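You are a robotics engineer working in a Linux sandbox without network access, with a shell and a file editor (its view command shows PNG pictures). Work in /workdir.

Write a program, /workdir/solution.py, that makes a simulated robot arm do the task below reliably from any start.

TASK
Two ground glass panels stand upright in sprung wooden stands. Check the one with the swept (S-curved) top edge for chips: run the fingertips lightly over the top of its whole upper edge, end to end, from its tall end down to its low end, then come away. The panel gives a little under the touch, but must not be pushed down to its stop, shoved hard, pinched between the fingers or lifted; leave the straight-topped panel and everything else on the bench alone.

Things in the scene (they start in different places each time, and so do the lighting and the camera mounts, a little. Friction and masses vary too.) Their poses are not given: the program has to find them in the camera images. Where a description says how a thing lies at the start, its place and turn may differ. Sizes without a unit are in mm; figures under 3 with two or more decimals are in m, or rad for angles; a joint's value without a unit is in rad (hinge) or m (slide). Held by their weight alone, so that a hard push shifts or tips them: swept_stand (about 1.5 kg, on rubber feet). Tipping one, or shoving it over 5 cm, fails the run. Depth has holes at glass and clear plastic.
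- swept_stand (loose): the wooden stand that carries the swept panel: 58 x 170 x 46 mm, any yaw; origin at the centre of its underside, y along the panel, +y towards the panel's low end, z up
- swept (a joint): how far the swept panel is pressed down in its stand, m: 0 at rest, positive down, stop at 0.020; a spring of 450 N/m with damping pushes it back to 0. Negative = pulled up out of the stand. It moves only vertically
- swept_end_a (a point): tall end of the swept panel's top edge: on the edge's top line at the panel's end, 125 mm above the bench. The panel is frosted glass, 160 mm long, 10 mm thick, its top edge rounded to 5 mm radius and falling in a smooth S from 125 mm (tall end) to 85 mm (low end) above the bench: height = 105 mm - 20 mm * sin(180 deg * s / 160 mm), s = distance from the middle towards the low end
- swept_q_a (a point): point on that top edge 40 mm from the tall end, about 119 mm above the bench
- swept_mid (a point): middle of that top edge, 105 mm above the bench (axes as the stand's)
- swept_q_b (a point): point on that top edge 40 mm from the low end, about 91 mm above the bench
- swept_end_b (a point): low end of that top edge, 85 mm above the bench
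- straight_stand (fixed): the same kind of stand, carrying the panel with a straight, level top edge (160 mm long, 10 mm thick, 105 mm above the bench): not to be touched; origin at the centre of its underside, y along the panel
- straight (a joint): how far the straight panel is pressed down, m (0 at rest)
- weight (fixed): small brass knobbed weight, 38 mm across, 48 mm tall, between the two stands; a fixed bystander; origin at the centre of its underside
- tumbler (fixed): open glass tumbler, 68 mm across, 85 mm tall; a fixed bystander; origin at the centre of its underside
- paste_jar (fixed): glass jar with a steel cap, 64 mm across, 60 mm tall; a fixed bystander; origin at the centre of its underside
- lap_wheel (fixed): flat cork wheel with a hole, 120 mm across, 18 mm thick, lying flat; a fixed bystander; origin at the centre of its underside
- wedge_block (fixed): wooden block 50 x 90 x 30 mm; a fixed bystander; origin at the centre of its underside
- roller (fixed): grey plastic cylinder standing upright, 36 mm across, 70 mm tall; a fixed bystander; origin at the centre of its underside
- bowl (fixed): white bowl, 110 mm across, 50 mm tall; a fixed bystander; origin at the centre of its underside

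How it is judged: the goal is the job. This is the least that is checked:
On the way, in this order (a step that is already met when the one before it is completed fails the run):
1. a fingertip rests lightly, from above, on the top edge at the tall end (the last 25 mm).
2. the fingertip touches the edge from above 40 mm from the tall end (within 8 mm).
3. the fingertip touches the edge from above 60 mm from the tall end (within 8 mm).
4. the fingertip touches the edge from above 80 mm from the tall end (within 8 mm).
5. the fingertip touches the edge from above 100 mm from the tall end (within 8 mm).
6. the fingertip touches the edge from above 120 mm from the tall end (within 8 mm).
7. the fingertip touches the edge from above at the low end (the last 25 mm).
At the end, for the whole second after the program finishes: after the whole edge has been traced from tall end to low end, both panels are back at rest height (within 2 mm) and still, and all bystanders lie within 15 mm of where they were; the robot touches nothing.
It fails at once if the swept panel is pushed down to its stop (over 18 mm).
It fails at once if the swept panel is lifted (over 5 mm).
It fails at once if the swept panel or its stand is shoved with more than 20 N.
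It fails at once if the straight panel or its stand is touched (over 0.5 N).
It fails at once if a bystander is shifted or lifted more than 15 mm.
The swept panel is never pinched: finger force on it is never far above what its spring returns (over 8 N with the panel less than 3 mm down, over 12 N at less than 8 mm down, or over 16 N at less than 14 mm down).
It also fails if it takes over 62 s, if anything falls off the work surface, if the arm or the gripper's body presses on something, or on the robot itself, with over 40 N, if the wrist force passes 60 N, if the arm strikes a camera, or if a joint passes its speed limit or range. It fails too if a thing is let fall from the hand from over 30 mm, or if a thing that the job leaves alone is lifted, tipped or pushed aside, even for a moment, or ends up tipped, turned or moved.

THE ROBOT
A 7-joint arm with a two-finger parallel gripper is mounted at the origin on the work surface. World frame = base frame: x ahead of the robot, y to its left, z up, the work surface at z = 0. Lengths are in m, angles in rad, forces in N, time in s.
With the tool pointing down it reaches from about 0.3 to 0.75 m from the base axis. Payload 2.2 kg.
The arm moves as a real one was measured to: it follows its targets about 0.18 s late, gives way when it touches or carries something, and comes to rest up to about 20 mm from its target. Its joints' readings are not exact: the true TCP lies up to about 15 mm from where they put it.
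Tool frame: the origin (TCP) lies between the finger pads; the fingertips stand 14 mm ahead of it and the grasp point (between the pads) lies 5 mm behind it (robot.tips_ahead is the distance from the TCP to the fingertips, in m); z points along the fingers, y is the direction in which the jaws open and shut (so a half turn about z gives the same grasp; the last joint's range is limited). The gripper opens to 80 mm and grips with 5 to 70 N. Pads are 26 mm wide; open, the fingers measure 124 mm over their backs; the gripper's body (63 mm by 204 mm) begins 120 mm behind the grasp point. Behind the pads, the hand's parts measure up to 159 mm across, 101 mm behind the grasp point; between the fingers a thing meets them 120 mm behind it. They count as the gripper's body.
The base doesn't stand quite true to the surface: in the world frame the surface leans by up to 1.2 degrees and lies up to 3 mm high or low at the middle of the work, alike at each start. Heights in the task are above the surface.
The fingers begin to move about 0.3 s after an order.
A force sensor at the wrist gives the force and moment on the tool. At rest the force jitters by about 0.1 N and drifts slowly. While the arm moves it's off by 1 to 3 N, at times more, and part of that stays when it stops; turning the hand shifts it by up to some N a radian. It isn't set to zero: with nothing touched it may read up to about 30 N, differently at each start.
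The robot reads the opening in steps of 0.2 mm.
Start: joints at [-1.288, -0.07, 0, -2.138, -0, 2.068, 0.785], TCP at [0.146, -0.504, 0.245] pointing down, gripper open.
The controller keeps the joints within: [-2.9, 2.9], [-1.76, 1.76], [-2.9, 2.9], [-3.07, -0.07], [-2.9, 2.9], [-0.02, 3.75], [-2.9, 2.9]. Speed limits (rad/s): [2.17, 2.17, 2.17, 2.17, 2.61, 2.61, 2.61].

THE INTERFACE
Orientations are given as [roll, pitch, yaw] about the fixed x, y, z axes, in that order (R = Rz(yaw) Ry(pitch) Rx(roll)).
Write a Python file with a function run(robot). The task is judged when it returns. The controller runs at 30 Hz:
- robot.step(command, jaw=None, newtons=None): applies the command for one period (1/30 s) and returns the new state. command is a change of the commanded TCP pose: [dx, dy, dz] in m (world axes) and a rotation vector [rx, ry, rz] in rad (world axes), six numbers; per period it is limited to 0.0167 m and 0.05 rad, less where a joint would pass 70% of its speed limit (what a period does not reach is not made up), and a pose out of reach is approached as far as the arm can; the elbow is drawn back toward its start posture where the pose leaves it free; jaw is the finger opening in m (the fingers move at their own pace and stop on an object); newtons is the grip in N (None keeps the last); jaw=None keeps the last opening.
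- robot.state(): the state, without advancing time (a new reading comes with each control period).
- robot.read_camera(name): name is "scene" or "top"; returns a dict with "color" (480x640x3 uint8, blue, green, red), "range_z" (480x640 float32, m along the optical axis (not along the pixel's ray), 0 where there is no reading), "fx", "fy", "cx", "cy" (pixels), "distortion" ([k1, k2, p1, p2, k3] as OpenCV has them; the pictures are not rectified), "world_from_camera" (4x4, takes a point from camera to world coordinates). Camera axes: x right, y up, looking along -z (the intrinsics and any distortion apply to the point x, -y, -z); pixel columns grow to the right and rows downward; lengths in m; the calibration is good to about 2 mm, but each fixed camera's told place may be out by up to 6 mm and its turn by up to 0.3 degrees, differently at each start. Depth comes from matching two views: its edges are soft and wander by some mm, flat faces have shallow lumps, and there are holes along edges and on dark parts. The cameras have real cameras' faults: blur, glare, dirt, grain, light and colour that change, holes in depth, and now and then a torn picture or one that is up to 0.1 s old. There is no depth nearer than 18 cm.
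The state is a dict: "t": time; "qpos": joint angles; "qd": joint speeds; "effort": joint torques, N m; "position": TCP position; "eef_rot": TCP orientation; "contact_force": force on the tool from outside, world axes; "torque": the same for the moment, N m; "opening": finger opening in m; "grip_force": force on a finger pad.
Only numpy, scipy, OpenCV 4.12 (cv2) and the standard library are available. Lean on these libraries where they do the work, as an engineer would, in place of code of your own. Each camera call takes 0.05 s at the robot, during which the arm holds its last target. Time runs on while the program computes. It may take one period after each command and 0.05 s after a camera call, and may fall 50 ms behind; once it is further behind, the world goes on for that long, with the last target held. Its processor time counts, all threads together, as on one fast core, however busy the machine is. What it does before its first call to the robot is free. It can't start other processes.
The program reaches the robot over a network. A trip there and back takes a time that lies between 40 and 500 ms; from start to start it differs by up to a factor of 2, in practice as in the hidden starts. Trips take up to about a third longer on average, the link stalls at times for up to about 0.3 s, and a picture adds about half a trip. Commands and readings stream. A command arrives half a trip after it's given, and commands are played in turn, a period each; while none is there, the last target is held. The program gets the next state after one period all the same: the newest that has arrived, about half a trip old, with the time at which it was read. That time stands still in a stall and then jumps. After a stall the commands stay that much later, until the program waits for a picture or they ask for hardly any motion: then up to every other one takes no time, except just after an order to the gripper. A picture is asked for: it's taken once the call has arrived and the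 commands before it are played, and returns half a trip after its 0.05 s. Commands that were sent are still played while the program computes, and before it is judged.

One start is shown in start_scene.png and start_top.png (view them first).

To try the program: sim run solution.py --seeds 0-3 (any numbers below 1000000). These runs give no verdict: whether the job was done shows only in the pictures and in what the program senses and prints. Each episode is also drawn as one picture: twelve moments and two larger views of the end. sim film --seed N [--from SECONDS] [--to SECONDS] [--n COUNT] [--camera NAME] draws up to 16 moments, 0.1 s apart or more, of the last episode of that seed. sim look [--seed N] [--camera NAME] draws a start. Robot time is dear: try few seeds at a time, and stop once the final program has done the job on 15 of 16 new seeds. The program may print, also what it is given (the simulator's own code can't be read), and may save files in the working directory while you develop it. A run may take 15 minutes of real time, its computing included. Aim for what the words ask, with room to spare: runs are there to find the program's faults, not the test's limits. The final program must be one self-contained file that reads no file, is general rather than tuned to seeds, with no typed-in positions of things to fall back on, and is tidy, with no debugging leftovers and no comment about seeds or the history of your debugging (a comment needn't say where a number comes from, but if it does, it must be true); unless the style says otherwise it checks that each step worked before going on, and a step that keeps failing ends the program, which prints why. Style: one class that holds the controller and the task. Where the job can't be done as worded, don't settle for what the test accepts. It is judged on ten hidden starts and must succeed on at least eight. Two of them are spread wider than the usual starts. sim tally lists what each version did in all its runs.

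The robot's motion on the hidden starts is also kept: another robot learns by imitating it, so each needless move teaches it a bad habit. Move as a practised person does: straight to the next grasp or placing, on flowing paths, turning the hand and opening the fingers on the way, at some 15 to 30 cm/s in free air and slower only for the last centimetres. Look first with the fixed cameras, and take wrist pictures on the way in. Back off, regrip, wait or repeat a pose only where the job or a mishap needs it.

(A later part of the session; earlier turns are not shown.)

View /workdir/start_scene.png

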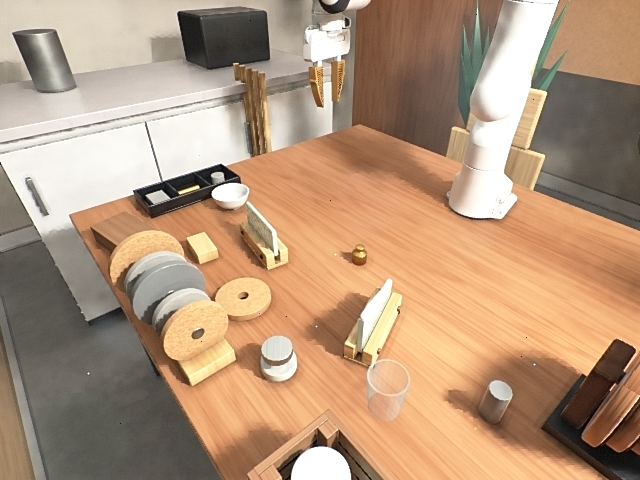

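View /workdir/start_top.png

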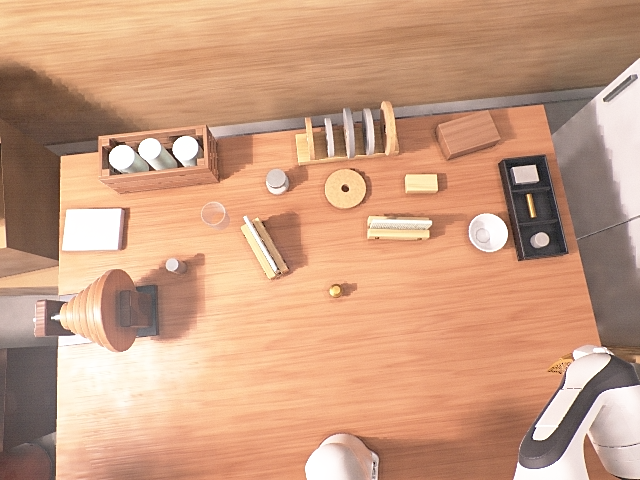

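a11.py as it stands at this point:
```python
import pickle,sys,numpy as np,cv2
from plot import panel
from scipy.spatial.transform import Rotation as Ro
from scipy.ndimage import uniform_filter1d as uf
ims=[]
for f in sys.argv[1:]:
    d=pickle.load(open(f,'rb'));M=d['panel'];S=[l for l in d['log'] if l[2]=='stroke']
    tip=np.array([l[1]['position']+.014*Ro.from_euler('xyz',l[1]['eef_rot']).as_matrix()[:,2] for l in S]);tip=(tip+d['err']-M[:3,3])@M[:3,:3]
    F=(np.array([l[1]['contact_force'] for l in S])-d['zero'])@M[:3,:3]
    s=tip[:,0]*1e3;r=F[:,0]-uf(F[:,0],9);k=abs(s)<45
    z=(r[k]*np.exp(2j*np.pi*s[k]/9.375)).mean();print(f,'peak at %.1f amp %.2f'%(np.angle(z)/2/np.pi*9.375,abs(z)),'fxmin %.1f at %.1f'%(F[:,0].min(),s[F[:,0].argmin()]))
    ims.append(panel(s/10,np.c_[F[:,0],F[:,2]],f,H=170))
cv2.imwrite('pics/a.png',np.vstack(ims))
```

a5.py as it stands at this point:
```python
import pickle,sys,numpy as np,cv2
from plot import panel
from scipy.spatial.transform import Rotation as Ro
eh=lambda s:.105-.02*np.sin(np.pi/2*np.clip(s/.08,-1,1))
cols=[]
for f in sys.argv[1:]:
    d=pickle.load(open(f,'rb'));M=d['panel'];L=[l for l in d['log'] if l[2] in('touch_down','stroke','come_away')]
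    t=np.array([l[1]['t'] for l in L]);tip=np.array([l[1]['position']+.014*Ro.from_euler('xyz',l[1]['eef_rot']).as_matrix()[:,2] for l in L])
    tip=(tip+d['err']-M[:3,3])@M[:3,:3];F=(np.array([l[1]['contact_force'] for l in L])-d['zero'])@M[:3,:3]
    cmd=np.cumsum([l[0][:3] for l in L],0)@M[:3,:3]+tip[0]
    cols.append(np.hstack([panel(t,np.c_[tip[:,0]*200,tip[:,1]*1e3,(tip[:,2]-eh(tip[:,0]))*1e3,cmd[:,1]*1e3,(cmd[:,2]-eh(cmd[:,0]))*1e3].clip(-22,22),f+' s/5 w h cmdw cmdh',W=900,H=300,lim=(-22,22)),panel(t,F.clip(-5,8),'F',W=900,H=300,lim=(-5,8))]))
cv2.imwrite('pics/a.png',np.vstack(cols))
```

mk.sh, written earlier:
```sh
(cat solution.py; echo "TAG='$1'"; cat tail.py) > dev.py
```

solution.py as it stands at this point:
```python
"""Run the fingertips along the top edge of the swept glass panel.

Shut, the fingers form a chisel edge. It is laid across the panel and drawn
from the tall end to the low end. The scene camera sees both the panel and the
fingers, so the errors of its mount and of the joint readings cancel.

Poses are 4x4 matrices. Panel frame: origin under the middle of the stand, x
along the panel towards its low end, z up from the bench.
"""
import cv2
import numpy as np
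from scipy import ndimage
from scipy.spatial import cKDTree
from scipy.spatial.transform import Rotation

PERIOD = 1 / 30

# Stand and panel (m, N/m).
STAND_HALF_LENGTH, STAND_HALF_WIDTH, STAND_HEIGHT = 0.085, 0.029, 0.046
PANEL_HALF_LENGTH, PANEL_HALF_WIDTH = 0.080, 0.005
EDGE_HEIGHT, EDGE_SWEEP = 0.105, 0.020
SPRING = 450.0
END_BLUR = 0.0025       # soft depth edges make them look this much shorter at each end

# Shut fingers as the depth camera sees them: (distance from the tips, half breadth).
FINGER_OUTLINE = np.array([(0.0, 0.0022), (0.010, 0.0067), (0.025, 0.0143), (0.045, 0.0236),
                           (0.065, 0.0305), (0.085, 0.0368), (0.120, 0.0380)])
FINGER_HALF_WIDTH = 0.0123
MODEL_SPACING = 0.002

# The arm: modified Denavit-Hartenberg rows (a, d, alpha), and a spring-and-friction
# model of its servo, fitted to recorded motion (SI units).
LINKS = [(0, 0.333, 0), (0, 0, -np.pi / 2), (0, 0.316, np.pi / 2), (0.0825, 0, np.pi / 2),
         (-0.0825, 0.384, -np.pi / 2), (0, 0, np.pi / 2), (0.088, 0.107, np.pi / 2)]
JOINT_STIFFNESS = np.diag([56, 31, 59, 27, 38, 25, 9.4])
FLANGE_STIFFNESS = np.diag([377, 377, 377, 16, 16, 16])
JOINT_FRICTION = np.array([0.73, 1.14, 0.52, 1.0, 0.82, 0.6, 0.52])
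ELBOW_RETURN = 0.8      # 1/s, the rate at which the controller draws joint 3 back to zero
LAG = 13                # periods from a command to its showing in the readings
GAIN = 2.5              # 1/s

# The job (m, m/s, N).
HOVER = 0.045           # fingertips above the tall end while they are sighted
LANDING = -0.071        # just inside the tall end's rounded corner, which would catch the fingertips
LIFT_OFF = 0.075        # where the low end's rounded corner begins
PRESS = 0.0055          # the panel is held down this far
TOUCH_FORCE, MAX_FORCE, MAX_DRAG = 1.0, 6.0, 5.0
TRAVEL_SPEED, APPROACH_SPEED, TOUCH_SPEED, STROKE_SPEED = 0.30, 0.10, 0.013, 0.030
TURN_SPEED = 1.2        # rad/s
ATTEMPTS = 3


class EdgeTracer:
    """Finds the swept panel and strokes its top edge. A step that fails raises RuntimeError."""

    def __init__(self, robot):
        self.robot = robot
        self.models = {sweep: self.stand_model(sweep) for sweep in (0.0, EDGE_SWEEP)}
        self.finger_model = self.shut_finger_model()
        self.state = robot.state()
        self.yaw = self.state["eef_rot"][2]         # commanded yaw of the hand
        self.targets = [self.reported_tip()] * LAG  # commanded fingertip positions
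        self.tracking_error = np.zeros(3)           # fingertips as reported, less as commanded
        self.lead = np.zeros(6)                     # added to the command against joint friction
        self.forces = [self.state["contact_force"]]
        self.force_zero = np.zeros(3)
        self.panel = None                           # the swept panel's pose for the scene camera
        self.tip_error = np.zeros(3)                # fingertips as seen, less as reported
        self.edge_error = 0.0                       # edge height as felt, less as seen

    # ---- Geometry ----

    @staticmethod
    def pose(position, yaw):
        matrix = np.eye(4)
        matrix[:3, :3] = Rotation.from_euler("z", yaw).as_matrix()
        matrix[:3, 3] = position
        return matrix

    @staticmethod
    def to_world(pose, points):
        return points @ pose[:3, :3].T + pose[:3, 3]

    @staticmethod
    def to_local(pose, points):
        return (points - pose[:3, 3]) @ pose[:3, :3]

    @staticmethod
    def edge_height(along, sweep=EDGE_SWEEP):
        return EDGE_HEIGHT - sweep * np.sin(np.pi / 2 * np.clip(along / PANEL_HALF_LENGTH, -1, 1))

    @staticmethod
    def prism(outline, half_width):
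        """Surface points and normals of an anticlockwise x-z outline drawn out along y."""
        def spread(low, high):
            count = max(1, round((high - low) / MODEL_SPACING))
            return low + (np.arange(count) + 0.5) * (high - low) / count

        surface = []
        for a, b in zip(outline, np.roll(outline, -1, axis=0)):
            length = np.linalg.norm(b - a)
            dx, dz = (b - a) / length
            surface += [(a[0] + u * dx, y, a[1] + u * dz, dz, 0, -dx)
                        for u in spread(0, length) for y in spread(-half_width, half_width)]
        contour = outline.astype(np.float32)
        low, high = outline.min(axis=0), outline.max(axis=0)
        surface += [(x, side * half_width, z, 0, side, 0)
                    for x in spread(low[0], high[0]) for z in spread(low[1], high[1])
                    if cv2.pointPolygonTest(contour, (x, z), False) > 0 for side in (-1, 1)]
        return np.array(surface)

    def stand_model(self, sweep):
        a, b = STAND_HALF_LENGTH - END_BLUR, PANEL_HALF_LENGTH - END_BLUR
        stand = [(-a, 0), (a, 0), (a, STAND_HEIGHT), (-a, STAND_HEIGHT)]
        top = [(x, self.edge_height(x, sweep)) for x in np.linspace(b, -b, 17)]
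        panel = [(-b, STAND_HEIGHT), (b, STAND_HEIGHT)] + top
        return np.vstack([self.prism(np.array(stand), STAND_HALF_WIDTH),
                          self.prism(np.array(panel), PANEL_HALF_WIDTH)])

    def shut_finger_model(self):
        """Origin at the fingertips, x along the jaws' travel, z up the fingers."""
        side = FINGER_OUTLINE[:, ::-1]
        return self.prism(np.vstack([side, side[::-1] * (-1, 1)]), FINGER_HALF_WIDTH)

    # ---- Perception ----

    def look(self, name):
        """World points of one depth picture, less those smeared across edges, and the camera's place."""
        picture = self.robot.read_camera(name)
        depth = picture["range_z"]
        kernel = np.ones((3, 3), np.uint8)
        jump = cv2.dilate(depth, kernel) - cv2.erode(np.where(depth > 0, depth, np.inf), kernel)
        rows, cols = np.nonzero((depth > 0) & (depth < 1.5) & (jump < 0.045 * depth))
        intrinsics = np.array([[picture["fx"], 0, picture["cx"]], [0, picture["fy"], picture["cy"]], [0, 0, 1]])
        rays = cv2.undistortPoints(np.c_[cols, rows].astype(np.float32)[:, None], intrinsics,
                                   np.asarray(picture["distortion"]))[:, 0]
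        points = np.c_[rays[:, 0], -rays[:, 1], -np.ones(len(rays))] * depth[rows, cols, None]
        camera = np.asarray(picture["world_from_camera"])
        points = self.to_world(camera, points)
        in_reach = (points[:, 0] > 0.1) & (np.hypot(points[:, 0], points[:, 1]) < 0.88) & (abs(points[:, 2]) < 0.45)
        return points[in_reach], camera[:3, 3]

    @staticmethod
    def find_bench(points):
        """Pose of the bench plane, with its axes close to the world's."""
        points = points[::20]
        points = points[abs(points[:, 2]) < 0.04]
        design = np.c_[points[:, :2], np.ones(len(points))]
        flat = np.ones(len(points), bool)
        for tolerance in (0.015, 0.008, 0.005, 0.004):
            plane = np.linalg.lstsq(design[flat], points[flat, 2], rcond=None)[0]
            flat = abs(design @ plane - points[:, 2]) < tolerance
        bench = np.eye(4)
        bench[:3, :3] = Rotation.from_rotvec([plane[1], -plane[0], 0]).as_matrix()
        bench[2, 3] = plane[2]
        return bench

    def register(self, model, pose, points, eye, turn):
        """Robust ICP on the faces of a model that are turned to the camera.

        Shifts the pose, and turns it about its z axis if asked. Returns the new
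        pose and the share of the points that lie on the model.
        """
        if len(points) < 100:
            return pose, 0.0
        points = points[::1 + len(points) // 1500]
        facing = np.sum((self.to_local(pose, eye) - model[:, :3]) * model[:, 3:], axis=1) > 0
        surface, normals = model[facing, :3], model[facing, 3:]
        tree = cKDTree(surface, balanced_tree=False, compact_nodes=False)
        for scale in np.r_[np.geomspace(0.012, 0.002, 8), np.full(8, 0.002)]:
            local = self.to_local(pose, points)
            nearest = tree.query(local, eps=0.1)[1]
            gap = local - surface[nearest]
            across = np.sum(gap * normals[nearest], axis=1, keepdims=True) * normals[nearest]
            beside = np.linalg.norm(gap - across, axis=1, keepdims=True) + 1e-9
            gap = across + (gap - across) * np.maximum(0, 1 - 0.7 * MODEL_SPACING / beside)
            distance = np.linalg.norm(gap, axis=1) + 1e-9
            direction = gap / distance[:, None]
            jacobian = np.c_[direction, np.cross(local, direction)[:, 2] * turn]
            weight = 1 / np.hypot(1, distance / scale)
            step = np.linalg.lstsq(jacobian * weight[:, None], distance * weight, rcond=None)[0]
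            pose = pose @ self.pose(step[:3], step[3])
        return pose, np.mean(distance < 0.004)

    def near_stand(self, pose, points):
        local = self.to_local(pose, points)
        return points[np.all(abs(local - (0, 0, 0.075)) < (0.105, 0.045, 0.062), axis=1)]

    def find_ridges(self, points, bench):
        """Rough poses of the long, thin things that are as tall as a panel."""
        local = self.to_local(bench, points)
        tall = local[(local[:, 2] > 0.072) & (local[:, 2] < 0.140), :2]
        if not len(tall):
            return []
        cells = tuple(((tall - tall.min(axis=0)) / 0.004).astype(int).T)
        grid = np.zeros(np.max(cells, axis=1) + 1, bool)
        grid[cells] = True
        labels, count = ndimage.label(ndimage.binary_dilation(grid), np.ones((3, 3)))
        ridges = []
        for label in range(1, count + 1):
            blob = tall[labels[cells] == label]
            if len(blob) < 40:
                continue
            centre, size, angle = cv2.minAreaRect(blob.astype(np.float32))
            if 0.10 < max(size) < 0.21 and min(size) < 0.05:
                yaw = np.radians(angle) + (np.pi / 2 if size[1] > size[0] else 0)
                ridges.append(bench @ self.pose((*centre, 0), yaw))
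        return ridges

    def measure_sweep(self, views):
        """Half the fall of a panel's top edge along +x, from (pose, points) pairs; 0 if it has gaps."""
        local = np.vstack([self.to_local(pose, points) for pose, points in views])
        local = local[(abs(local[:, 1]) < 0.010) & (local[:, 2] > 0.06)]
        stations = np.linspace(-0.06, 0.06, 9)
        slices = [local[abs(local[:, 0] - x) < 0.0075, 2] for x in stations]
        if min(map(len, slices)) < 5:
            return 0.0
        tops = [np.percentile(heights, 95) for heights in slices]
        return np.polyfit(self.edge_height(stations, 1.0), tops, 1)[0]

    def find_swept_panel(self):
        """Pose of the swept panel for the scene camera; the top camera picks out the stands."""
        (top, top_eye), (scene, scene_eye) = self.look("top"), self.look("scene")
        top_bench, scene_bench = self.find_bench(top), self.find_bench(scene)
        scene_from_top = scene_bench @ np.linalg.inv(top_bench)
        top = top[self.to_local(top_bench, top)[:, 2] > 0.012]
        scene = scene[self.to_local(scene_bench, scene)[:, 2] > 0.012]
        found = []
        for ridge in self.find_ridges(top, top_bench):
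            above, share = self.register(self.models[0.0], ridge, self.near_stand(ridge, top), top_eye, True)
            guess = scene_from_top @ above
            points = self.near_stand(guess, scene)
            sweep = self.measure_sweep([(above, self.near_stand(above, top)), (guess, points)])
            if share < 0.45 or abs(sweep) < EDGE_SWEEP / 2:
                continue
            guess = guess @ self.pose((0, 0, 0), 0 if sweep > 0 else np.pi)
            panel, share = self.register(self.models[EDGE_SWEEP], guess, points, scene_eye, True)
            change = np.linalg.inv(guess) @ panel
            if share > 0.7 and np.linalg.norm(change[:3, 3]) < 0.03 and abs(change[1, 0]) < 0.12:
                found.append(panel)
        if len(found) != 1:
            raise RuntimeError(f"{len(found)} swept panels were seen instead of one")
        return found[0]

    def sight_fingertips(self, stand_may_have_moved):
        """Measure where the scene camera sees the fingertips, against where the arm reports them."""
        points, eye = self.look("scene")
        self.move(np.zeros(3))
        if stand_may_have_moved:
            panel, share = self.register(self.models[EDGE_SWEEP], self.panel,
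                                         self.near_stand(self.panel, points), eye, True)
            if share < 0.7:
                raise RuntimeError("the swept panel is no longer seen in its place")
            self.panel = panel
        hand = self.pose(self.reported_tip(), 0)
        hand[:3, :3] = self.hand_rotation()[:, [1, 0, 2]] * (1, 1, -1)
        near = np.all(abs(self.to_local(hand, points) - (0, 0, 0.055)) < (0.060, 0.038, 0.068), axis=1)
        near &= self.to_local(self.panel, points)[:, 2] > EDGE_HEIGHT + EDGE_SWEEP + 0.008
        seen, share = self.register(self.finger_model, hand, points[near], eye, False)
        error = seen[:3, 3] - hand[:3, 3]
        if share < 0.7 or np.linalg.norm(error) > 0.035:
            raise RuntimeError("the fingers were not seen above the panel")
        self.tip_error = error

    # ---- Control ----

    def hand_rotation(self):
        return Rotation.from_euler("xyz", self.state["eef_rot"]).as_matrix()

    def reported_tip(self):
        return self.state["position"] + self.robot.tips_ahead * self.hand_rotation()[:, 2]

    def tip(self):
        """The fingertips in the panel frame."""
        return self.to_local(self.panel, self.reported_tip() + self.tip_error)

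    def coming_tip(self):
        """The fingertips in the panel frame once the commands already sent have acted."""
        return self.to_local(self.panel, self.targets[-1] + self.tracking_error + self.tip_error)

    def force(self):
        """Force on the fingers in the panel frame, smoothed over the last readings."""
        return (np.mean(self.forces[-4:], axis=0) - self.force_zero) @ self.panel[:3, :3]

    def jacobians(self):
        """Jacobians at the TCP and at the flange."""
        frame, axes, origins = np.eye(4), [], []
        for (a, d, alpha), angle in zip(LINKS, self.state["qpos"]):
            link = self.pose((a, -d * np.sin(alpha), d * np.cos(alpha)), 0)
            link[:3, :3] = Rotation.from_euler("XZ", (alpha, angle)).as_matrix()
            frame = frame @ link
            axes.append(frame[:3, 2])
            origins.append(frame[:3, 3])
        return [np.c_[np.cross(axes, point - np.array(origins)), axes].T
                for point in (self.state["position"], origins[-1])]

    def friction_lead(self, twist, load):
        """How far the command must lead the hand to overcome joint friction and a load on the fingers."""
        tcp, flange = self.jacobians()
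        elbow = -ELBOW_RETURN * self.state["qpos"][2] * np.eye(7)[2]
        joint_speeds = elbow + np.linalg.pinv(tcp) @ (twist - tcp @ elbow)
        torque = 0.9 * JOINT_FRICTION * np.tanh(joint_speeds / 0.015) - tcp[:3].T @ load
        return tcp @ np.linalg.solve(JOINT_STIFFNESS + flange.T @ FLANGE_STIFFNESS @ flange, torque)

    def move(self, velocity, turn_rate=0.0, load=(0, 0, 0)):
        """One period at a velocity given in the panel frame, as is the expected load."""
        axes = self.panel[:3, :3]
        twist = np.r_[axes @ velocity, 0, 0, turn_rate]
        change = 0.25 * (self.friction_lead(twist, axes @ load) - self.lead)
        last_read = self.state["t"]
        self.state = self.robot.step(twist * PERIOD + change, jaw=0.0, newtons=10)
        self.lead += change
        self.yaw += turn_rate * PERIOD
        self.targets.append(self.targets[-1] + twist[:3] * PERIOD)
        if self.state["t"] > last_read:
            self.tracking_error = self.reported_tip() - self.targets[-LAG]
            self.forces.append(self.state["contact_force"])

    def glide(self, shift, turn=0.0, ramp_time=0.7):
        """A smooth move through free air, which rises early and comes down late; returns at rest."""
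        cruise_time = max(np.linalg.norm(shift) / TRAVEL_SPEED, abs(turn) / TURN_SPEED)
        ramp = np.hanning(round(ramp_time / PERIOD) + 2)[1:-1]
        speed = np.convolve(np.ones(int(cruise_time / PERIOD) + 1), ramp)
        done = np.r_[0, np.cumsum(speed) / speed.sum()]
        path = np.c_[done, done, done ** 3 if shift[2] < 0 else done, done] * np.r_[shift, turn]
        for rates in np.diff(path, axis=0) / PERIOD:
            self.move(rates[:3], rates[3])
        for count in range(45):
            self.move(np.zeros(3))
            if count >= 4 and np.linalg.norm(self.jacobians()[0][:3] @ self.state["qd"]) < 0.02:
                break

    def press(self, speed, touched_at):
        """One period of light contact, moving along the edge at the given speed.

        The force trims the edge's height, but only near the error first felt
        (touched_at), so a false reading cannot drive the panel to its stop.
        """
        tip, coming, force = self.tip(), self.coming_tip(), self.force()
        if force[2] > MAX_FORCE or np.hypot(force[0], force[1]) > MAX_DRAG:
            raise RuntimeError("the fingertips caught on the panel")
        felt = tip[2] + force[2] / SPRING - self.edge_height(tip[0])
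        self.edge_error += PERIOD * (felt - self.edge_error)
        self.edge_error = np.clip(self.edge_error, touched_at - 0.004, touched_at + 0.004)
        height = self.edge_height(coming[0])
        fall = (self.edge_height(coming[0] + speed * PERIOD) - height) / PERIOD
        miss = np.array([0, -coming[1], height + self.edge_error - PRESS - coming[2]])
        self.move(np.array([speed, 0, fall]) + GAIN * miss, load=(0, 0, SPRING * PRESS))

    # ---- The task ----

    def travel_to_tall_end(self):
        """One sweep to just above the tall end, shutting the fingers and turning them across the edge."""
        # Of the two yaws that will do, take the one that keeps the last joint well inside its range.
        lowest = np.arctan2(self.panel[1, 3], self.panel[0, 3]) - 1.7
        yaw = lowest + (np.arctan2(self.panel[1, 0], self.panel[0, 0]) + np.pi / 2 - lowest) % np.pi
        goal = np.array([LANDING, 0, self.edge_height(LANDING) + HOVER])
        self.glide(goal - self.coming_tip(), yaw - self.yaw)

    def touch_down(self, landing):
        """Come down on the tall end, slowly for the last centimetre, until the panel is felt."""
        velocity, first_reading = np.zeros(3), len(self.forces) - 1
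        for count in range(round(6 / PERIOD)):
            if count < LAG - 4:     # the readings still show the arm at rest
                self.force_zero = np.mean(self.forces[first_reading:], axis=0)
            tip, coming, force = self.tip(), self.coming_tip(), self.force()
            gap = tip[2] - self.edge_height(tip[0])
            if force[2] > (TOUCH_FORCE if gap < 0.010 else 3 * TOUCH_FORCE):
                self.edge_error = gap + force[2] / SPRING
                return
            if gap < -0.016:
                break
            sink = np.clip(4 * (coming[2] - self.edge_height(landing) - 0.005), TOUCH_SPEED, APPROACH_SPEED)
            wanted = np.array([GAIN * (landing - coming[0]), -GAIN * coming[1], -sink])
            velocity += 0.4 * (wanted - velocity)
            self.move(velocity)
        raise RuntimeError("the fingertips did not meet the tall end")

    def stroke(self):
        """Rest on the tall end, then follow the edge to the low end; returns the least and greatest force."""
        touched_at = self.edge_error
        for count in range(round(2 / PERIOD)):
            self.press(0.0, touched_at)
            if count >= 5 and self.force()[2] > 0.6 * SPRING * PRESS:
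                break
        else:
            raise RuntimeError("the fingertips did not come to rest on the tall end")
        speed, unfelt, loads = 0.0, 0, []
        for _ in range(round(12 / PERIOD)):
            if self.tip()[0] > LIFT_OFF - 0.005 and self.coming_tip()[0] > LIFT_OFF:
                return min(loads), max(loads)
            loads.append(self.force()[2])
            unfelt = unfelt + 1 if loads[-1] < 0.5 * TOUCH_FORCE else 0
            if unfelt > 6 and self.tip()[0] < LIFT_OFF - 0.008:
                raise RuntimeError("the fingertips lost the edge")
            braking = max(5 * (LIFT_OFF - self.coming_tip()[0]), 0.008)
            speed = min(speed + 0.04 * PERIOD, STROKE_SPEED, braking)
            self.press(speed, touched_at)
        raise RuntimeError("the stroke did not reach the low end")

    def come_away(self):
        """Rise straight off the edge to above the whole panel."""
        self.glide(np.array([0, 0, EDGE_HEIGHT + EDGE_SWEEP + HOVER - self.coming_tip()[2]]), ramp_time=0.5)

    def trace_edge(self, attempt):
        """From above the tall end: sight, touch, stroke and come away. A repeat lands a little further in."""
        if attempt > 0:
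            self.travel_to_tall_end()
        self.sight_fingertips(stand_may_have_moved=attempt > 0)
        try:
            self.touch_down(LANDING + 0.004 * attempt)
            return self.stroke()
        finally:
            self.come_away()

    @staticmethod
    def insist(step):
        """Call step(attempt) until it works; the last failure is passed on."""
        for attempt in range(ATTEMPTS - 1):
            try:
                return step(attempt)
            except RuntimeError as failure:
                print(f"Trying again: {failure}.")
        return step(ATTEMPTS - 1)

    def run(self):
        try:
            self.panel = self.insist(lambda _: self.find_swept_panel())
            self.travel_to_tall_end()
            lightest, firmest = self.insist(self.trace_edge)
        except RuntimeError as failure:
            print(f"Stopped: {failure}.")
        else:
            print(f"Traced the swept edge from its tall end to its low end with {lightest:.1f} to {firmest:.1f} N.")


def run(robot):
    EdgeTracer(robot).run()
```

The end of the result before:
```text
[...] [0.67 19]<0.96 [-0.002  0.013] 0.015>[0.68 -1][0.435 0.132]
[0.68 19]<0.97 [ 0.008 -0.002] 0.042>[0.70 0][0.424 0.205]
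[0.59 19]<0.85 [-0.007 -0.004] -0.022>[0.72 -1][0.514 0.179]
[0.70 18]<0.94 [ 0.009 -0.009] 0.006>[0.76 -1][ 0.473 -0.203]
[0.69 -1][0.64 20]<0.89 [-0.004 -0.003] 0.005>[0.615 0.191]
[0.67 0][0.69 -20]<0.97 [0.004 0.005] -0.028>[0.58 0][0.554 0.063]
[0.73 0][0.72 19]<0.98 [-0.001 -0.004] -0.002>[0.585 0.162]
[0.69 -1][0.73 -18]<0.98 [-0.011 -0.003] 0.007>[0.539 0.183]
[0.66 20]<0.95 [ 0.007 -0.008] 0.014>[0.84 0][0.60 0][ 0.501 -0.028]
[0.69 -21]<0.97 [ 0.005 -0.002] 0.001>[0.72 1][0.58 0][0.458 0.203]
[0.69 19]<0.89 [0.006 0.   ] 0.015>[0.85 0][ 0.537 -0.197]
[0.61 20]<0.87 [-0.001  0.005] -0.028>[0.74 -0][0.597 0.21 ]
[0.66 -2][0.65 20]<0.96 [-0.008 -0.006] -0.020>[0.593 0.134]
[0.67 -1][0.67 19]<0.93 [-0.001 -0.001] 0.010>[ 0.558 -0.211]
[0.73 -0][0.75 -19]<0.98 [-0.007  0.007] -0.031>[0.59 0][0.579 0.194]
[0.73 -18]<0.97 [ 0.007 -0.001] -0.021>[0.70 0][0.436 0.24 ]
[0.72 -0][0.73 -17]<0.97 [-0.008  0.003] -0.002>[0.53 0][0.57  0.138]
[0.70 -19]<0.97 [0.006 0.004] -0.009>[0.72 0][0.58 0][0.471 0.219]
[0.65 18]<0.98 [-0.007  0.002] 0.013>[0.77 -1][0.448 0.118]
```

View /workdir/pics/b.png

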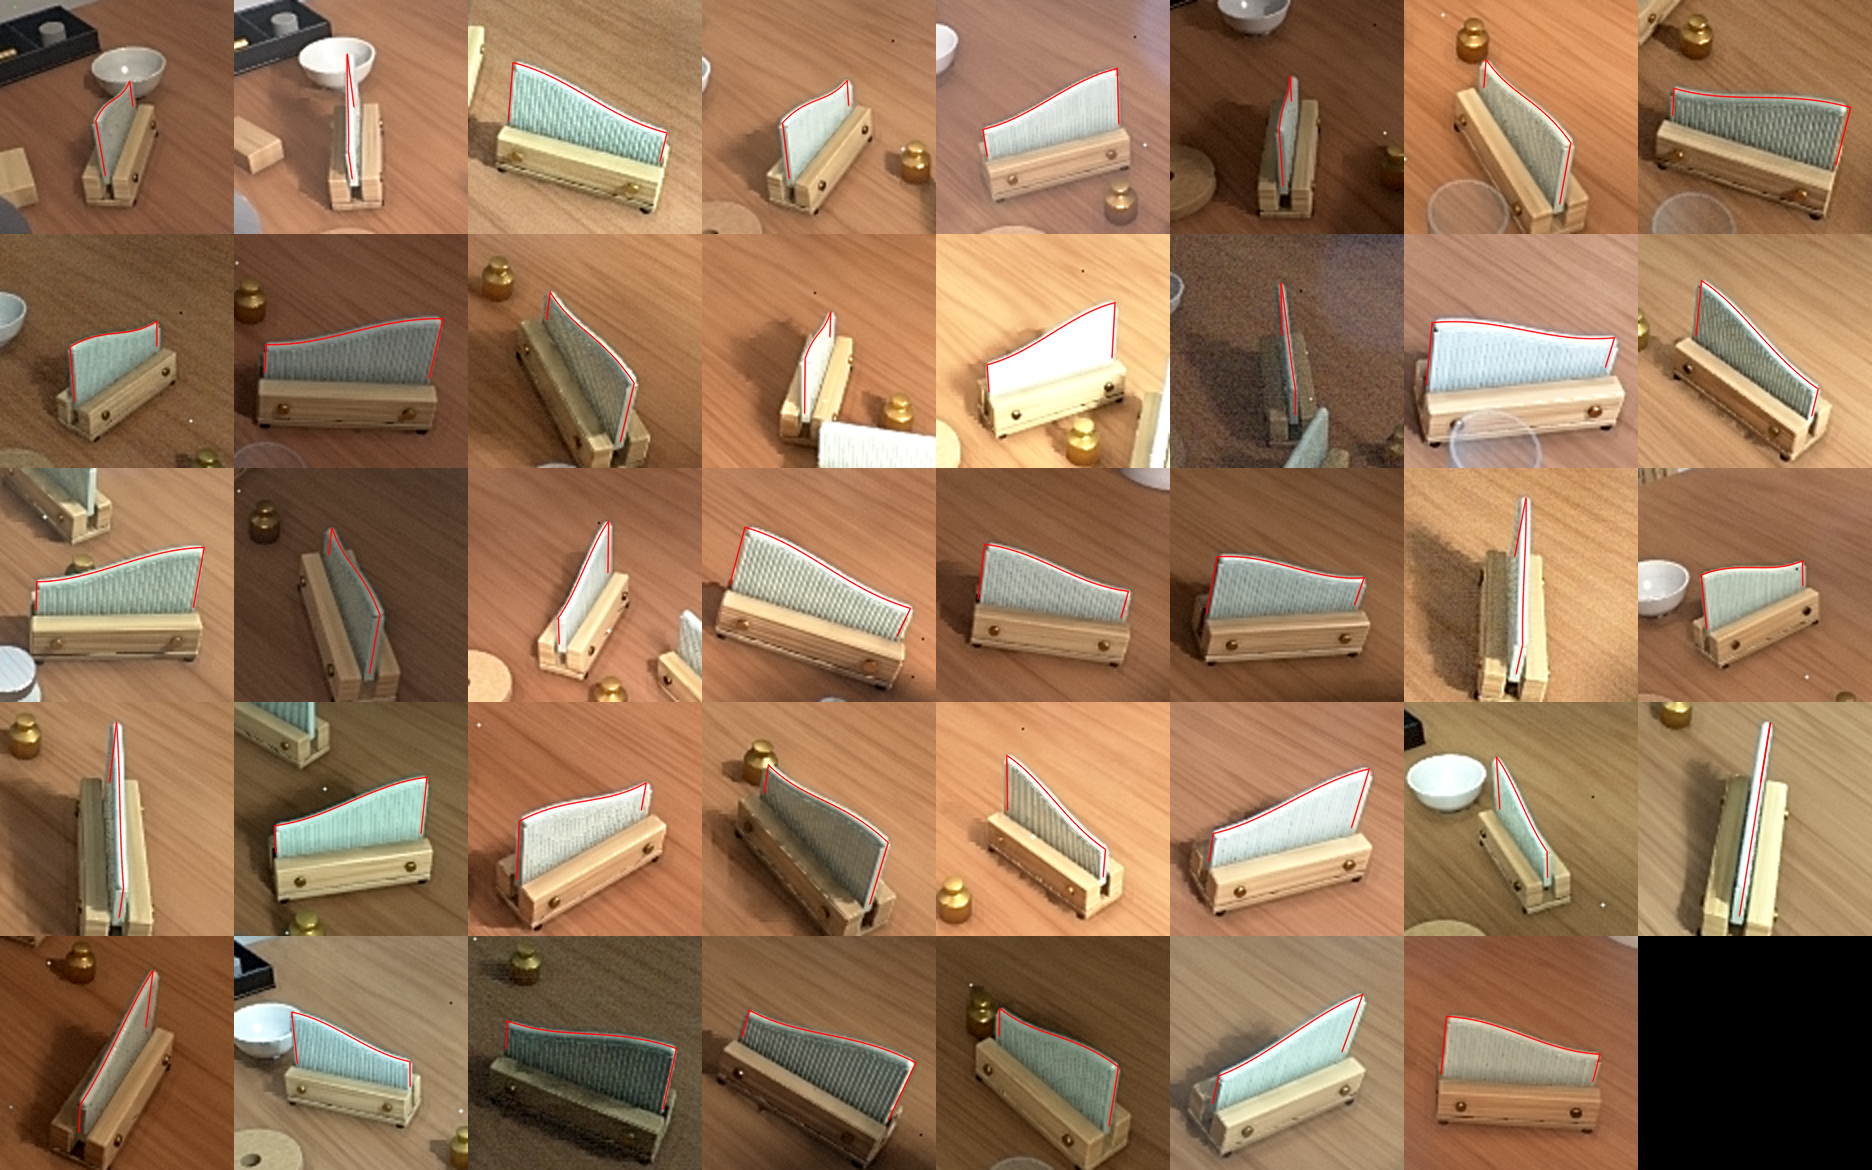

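```bash
cd /workdir; sed -i 's/if share < 0.45 or/if share < 0.35 or/' solution.py
sh mk.sh X 1; sed -i 's/self.touch_down(LANDING + 0.004 \* attempt)/self.touch_down(LANDING + 0.004 * attempt if attempt else -0.083)/' dev.py; cp dev.py snag.py; sim run snag.py --seeds 2
sh mk.sh c 1; sim run dev.py --seeds 100-105 | grep -v drawn; python3 a11.py logs/c_*; python3 a5.py logs/X_* logs/c_*
```

View /workdir/pics/a.png

```text
seed 2: ran (21.75 s, 0.06 s of it while the program computed)
  peaks (forces smoothed over 0.04 s; joint_speed as a share of its limit): {'wrist_N': 7.7, 'joint_speed': 0.38}
  printed:
    CHECK seen tip [-0.0854 -0.0007  0.1042] believed [-0.0836 -0.001   0.1062] 0.95 stand [-0.0013 -0.0003  0.0003] 0.92
    Trying again: the fingertips caught on the panel.
    CHECK seen tip [0.0733 0.0011 0.0838] believed [ 0.0756 -0.001   0.0855] 0.98 stand [0.     0.     0.0003] 0.87
    Traced the swept edge from its tall end to its low end with 1.5 to 3.5 N.
    logs/X_261.pkl
seed 2 drawn, picture: /workdir/pics/film_61_2.png
1 run
seed 100: ran (15.82 s, 0.12 s of it while the program computed)
  peaks (forces smoothed over 0.04 s; joint_speed as a share of its limit): {'wrist_N': 3.56, 'joint_speed': 0.35}
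  printed:
    CHECK seen tip [0.0718 0.0004 0.0817] believed [ 0.0745 -0.0013  0.0796] 0.94 stand [-0.0008 -0.      0.0006] 0.89
    Traced the swept edge from its tall end to its low end with 1.7 to 3.3 N.
    logs/c_8160.pkl
seed 101: ran (14.44 s, 0.07 s of it while the program computed)
  peaks (forces smoothed over 0.04 s; joint_speed as a share of its limit): {'wrist_N': 4.44, 'joint_speed': 0.24}
  printed:
    CHECK seen tip [0.0741 0.0055 0.0827] believed [0.0819 0.0009 0.0813] 0.87 stand [ 0.0006 -0.0001  0.0002] 0.82
    Traced the swept edge from its tall end to its low end with 1.6 to 3.8 N.
    logs/c_7212.pkl
seed 102: ran (14.87 s, 0.08 s of it while the program computed)
  peaks (forces smoothed over 0.04 s; joint_speed as a share of its limit): {'wrist_N': 4.68, 'joint_speed': 0.33}
  printed:
    CHECK seen tip [0.0727 0.0025 0.0838] believed [0.0756 0.     0.0848] 0.99 stand [-0.0011  0.0005  0.0004] 0.83
    Traced the swept edge from its tall end to its low end with 1.6 to 3.7 N.
    logs/c_7029.pkl
seed 103: ran (14.17 s, 0.07 s of it while the program computed)
  peaks (forces smoothed over 0.04 s; joint_speed as a share of its limit): {'wrist_N': 4.15, 'joint_speed': 0.27}
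  printed:
    CHECK seen tip [0.0726 0.0033 0.0814] believed [ 0.0735 -0.0004  0.0811] 0.98 stand [-0.0001 -0.0002  0.0002] 0.78
    Traced the swept edge from its tall end to its low end with 1.7 to 3.3 N.
    logs/c_1630.pkl
seed 104: ran (15.07 s, 0.07 s of it while the program computed)
  peaks (forces smoothed over 0.04 s; joint_speed as a share of its limit): {'wrist_N': 4.4, 'joint_speed': 0.33}
  printed:
    CHECK seen tip [0.0742 0.002  0.0848] believed [0.0744 0.0004 0.0859] 0.98 stand [ 0.0007 -0.0002  0.0001] 0.87
    Traced the swept edge from its tall end to its low end with 1.8 to 3.6 N.
    logs/c_1352.pkl
seed 105: ran (14.89 s, 0.07 s of it while the program computed)
  peaks (forces smoothed over 0.04 s; joint_speed as a share of its limit): {'wrist_N': 3.3, 'joint_speed': 0.25}
  printed:
    CHECK seen tip [0.0716 0.0034 0.0829] believed [0.075  0.0008 0.0815] 0.94 stand [-0.0009  0.0002  0.0002] 0.86
    Traced the swept edge from its tall end to its low end with 1.5 to 3.3 N.
    logs/c_2913.pkl
6 run
logs/c_1352.pkl peak at 0.2 amp 0.16 fxmin -2.8 at -71.4
logs/c_1630.pkl peak at 3.7 amp 0.17 fxmin -2.9 at -70.0
logs/c_2913.pkl peak at -4.3 amp 0.19 fxmin -2.0 at -66.4
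logs/c_7029.pkl peak at -2.0 amp 0.20 fxmin -2.9 at -66.4
logs/c_7212.pkl peak at 4.6 amp 0.20 fxmin -2.6 at -66.9
logs/c_8160.pkl peak at -1.1 amp 0.15 fxmin -2.0 at -64.7
```

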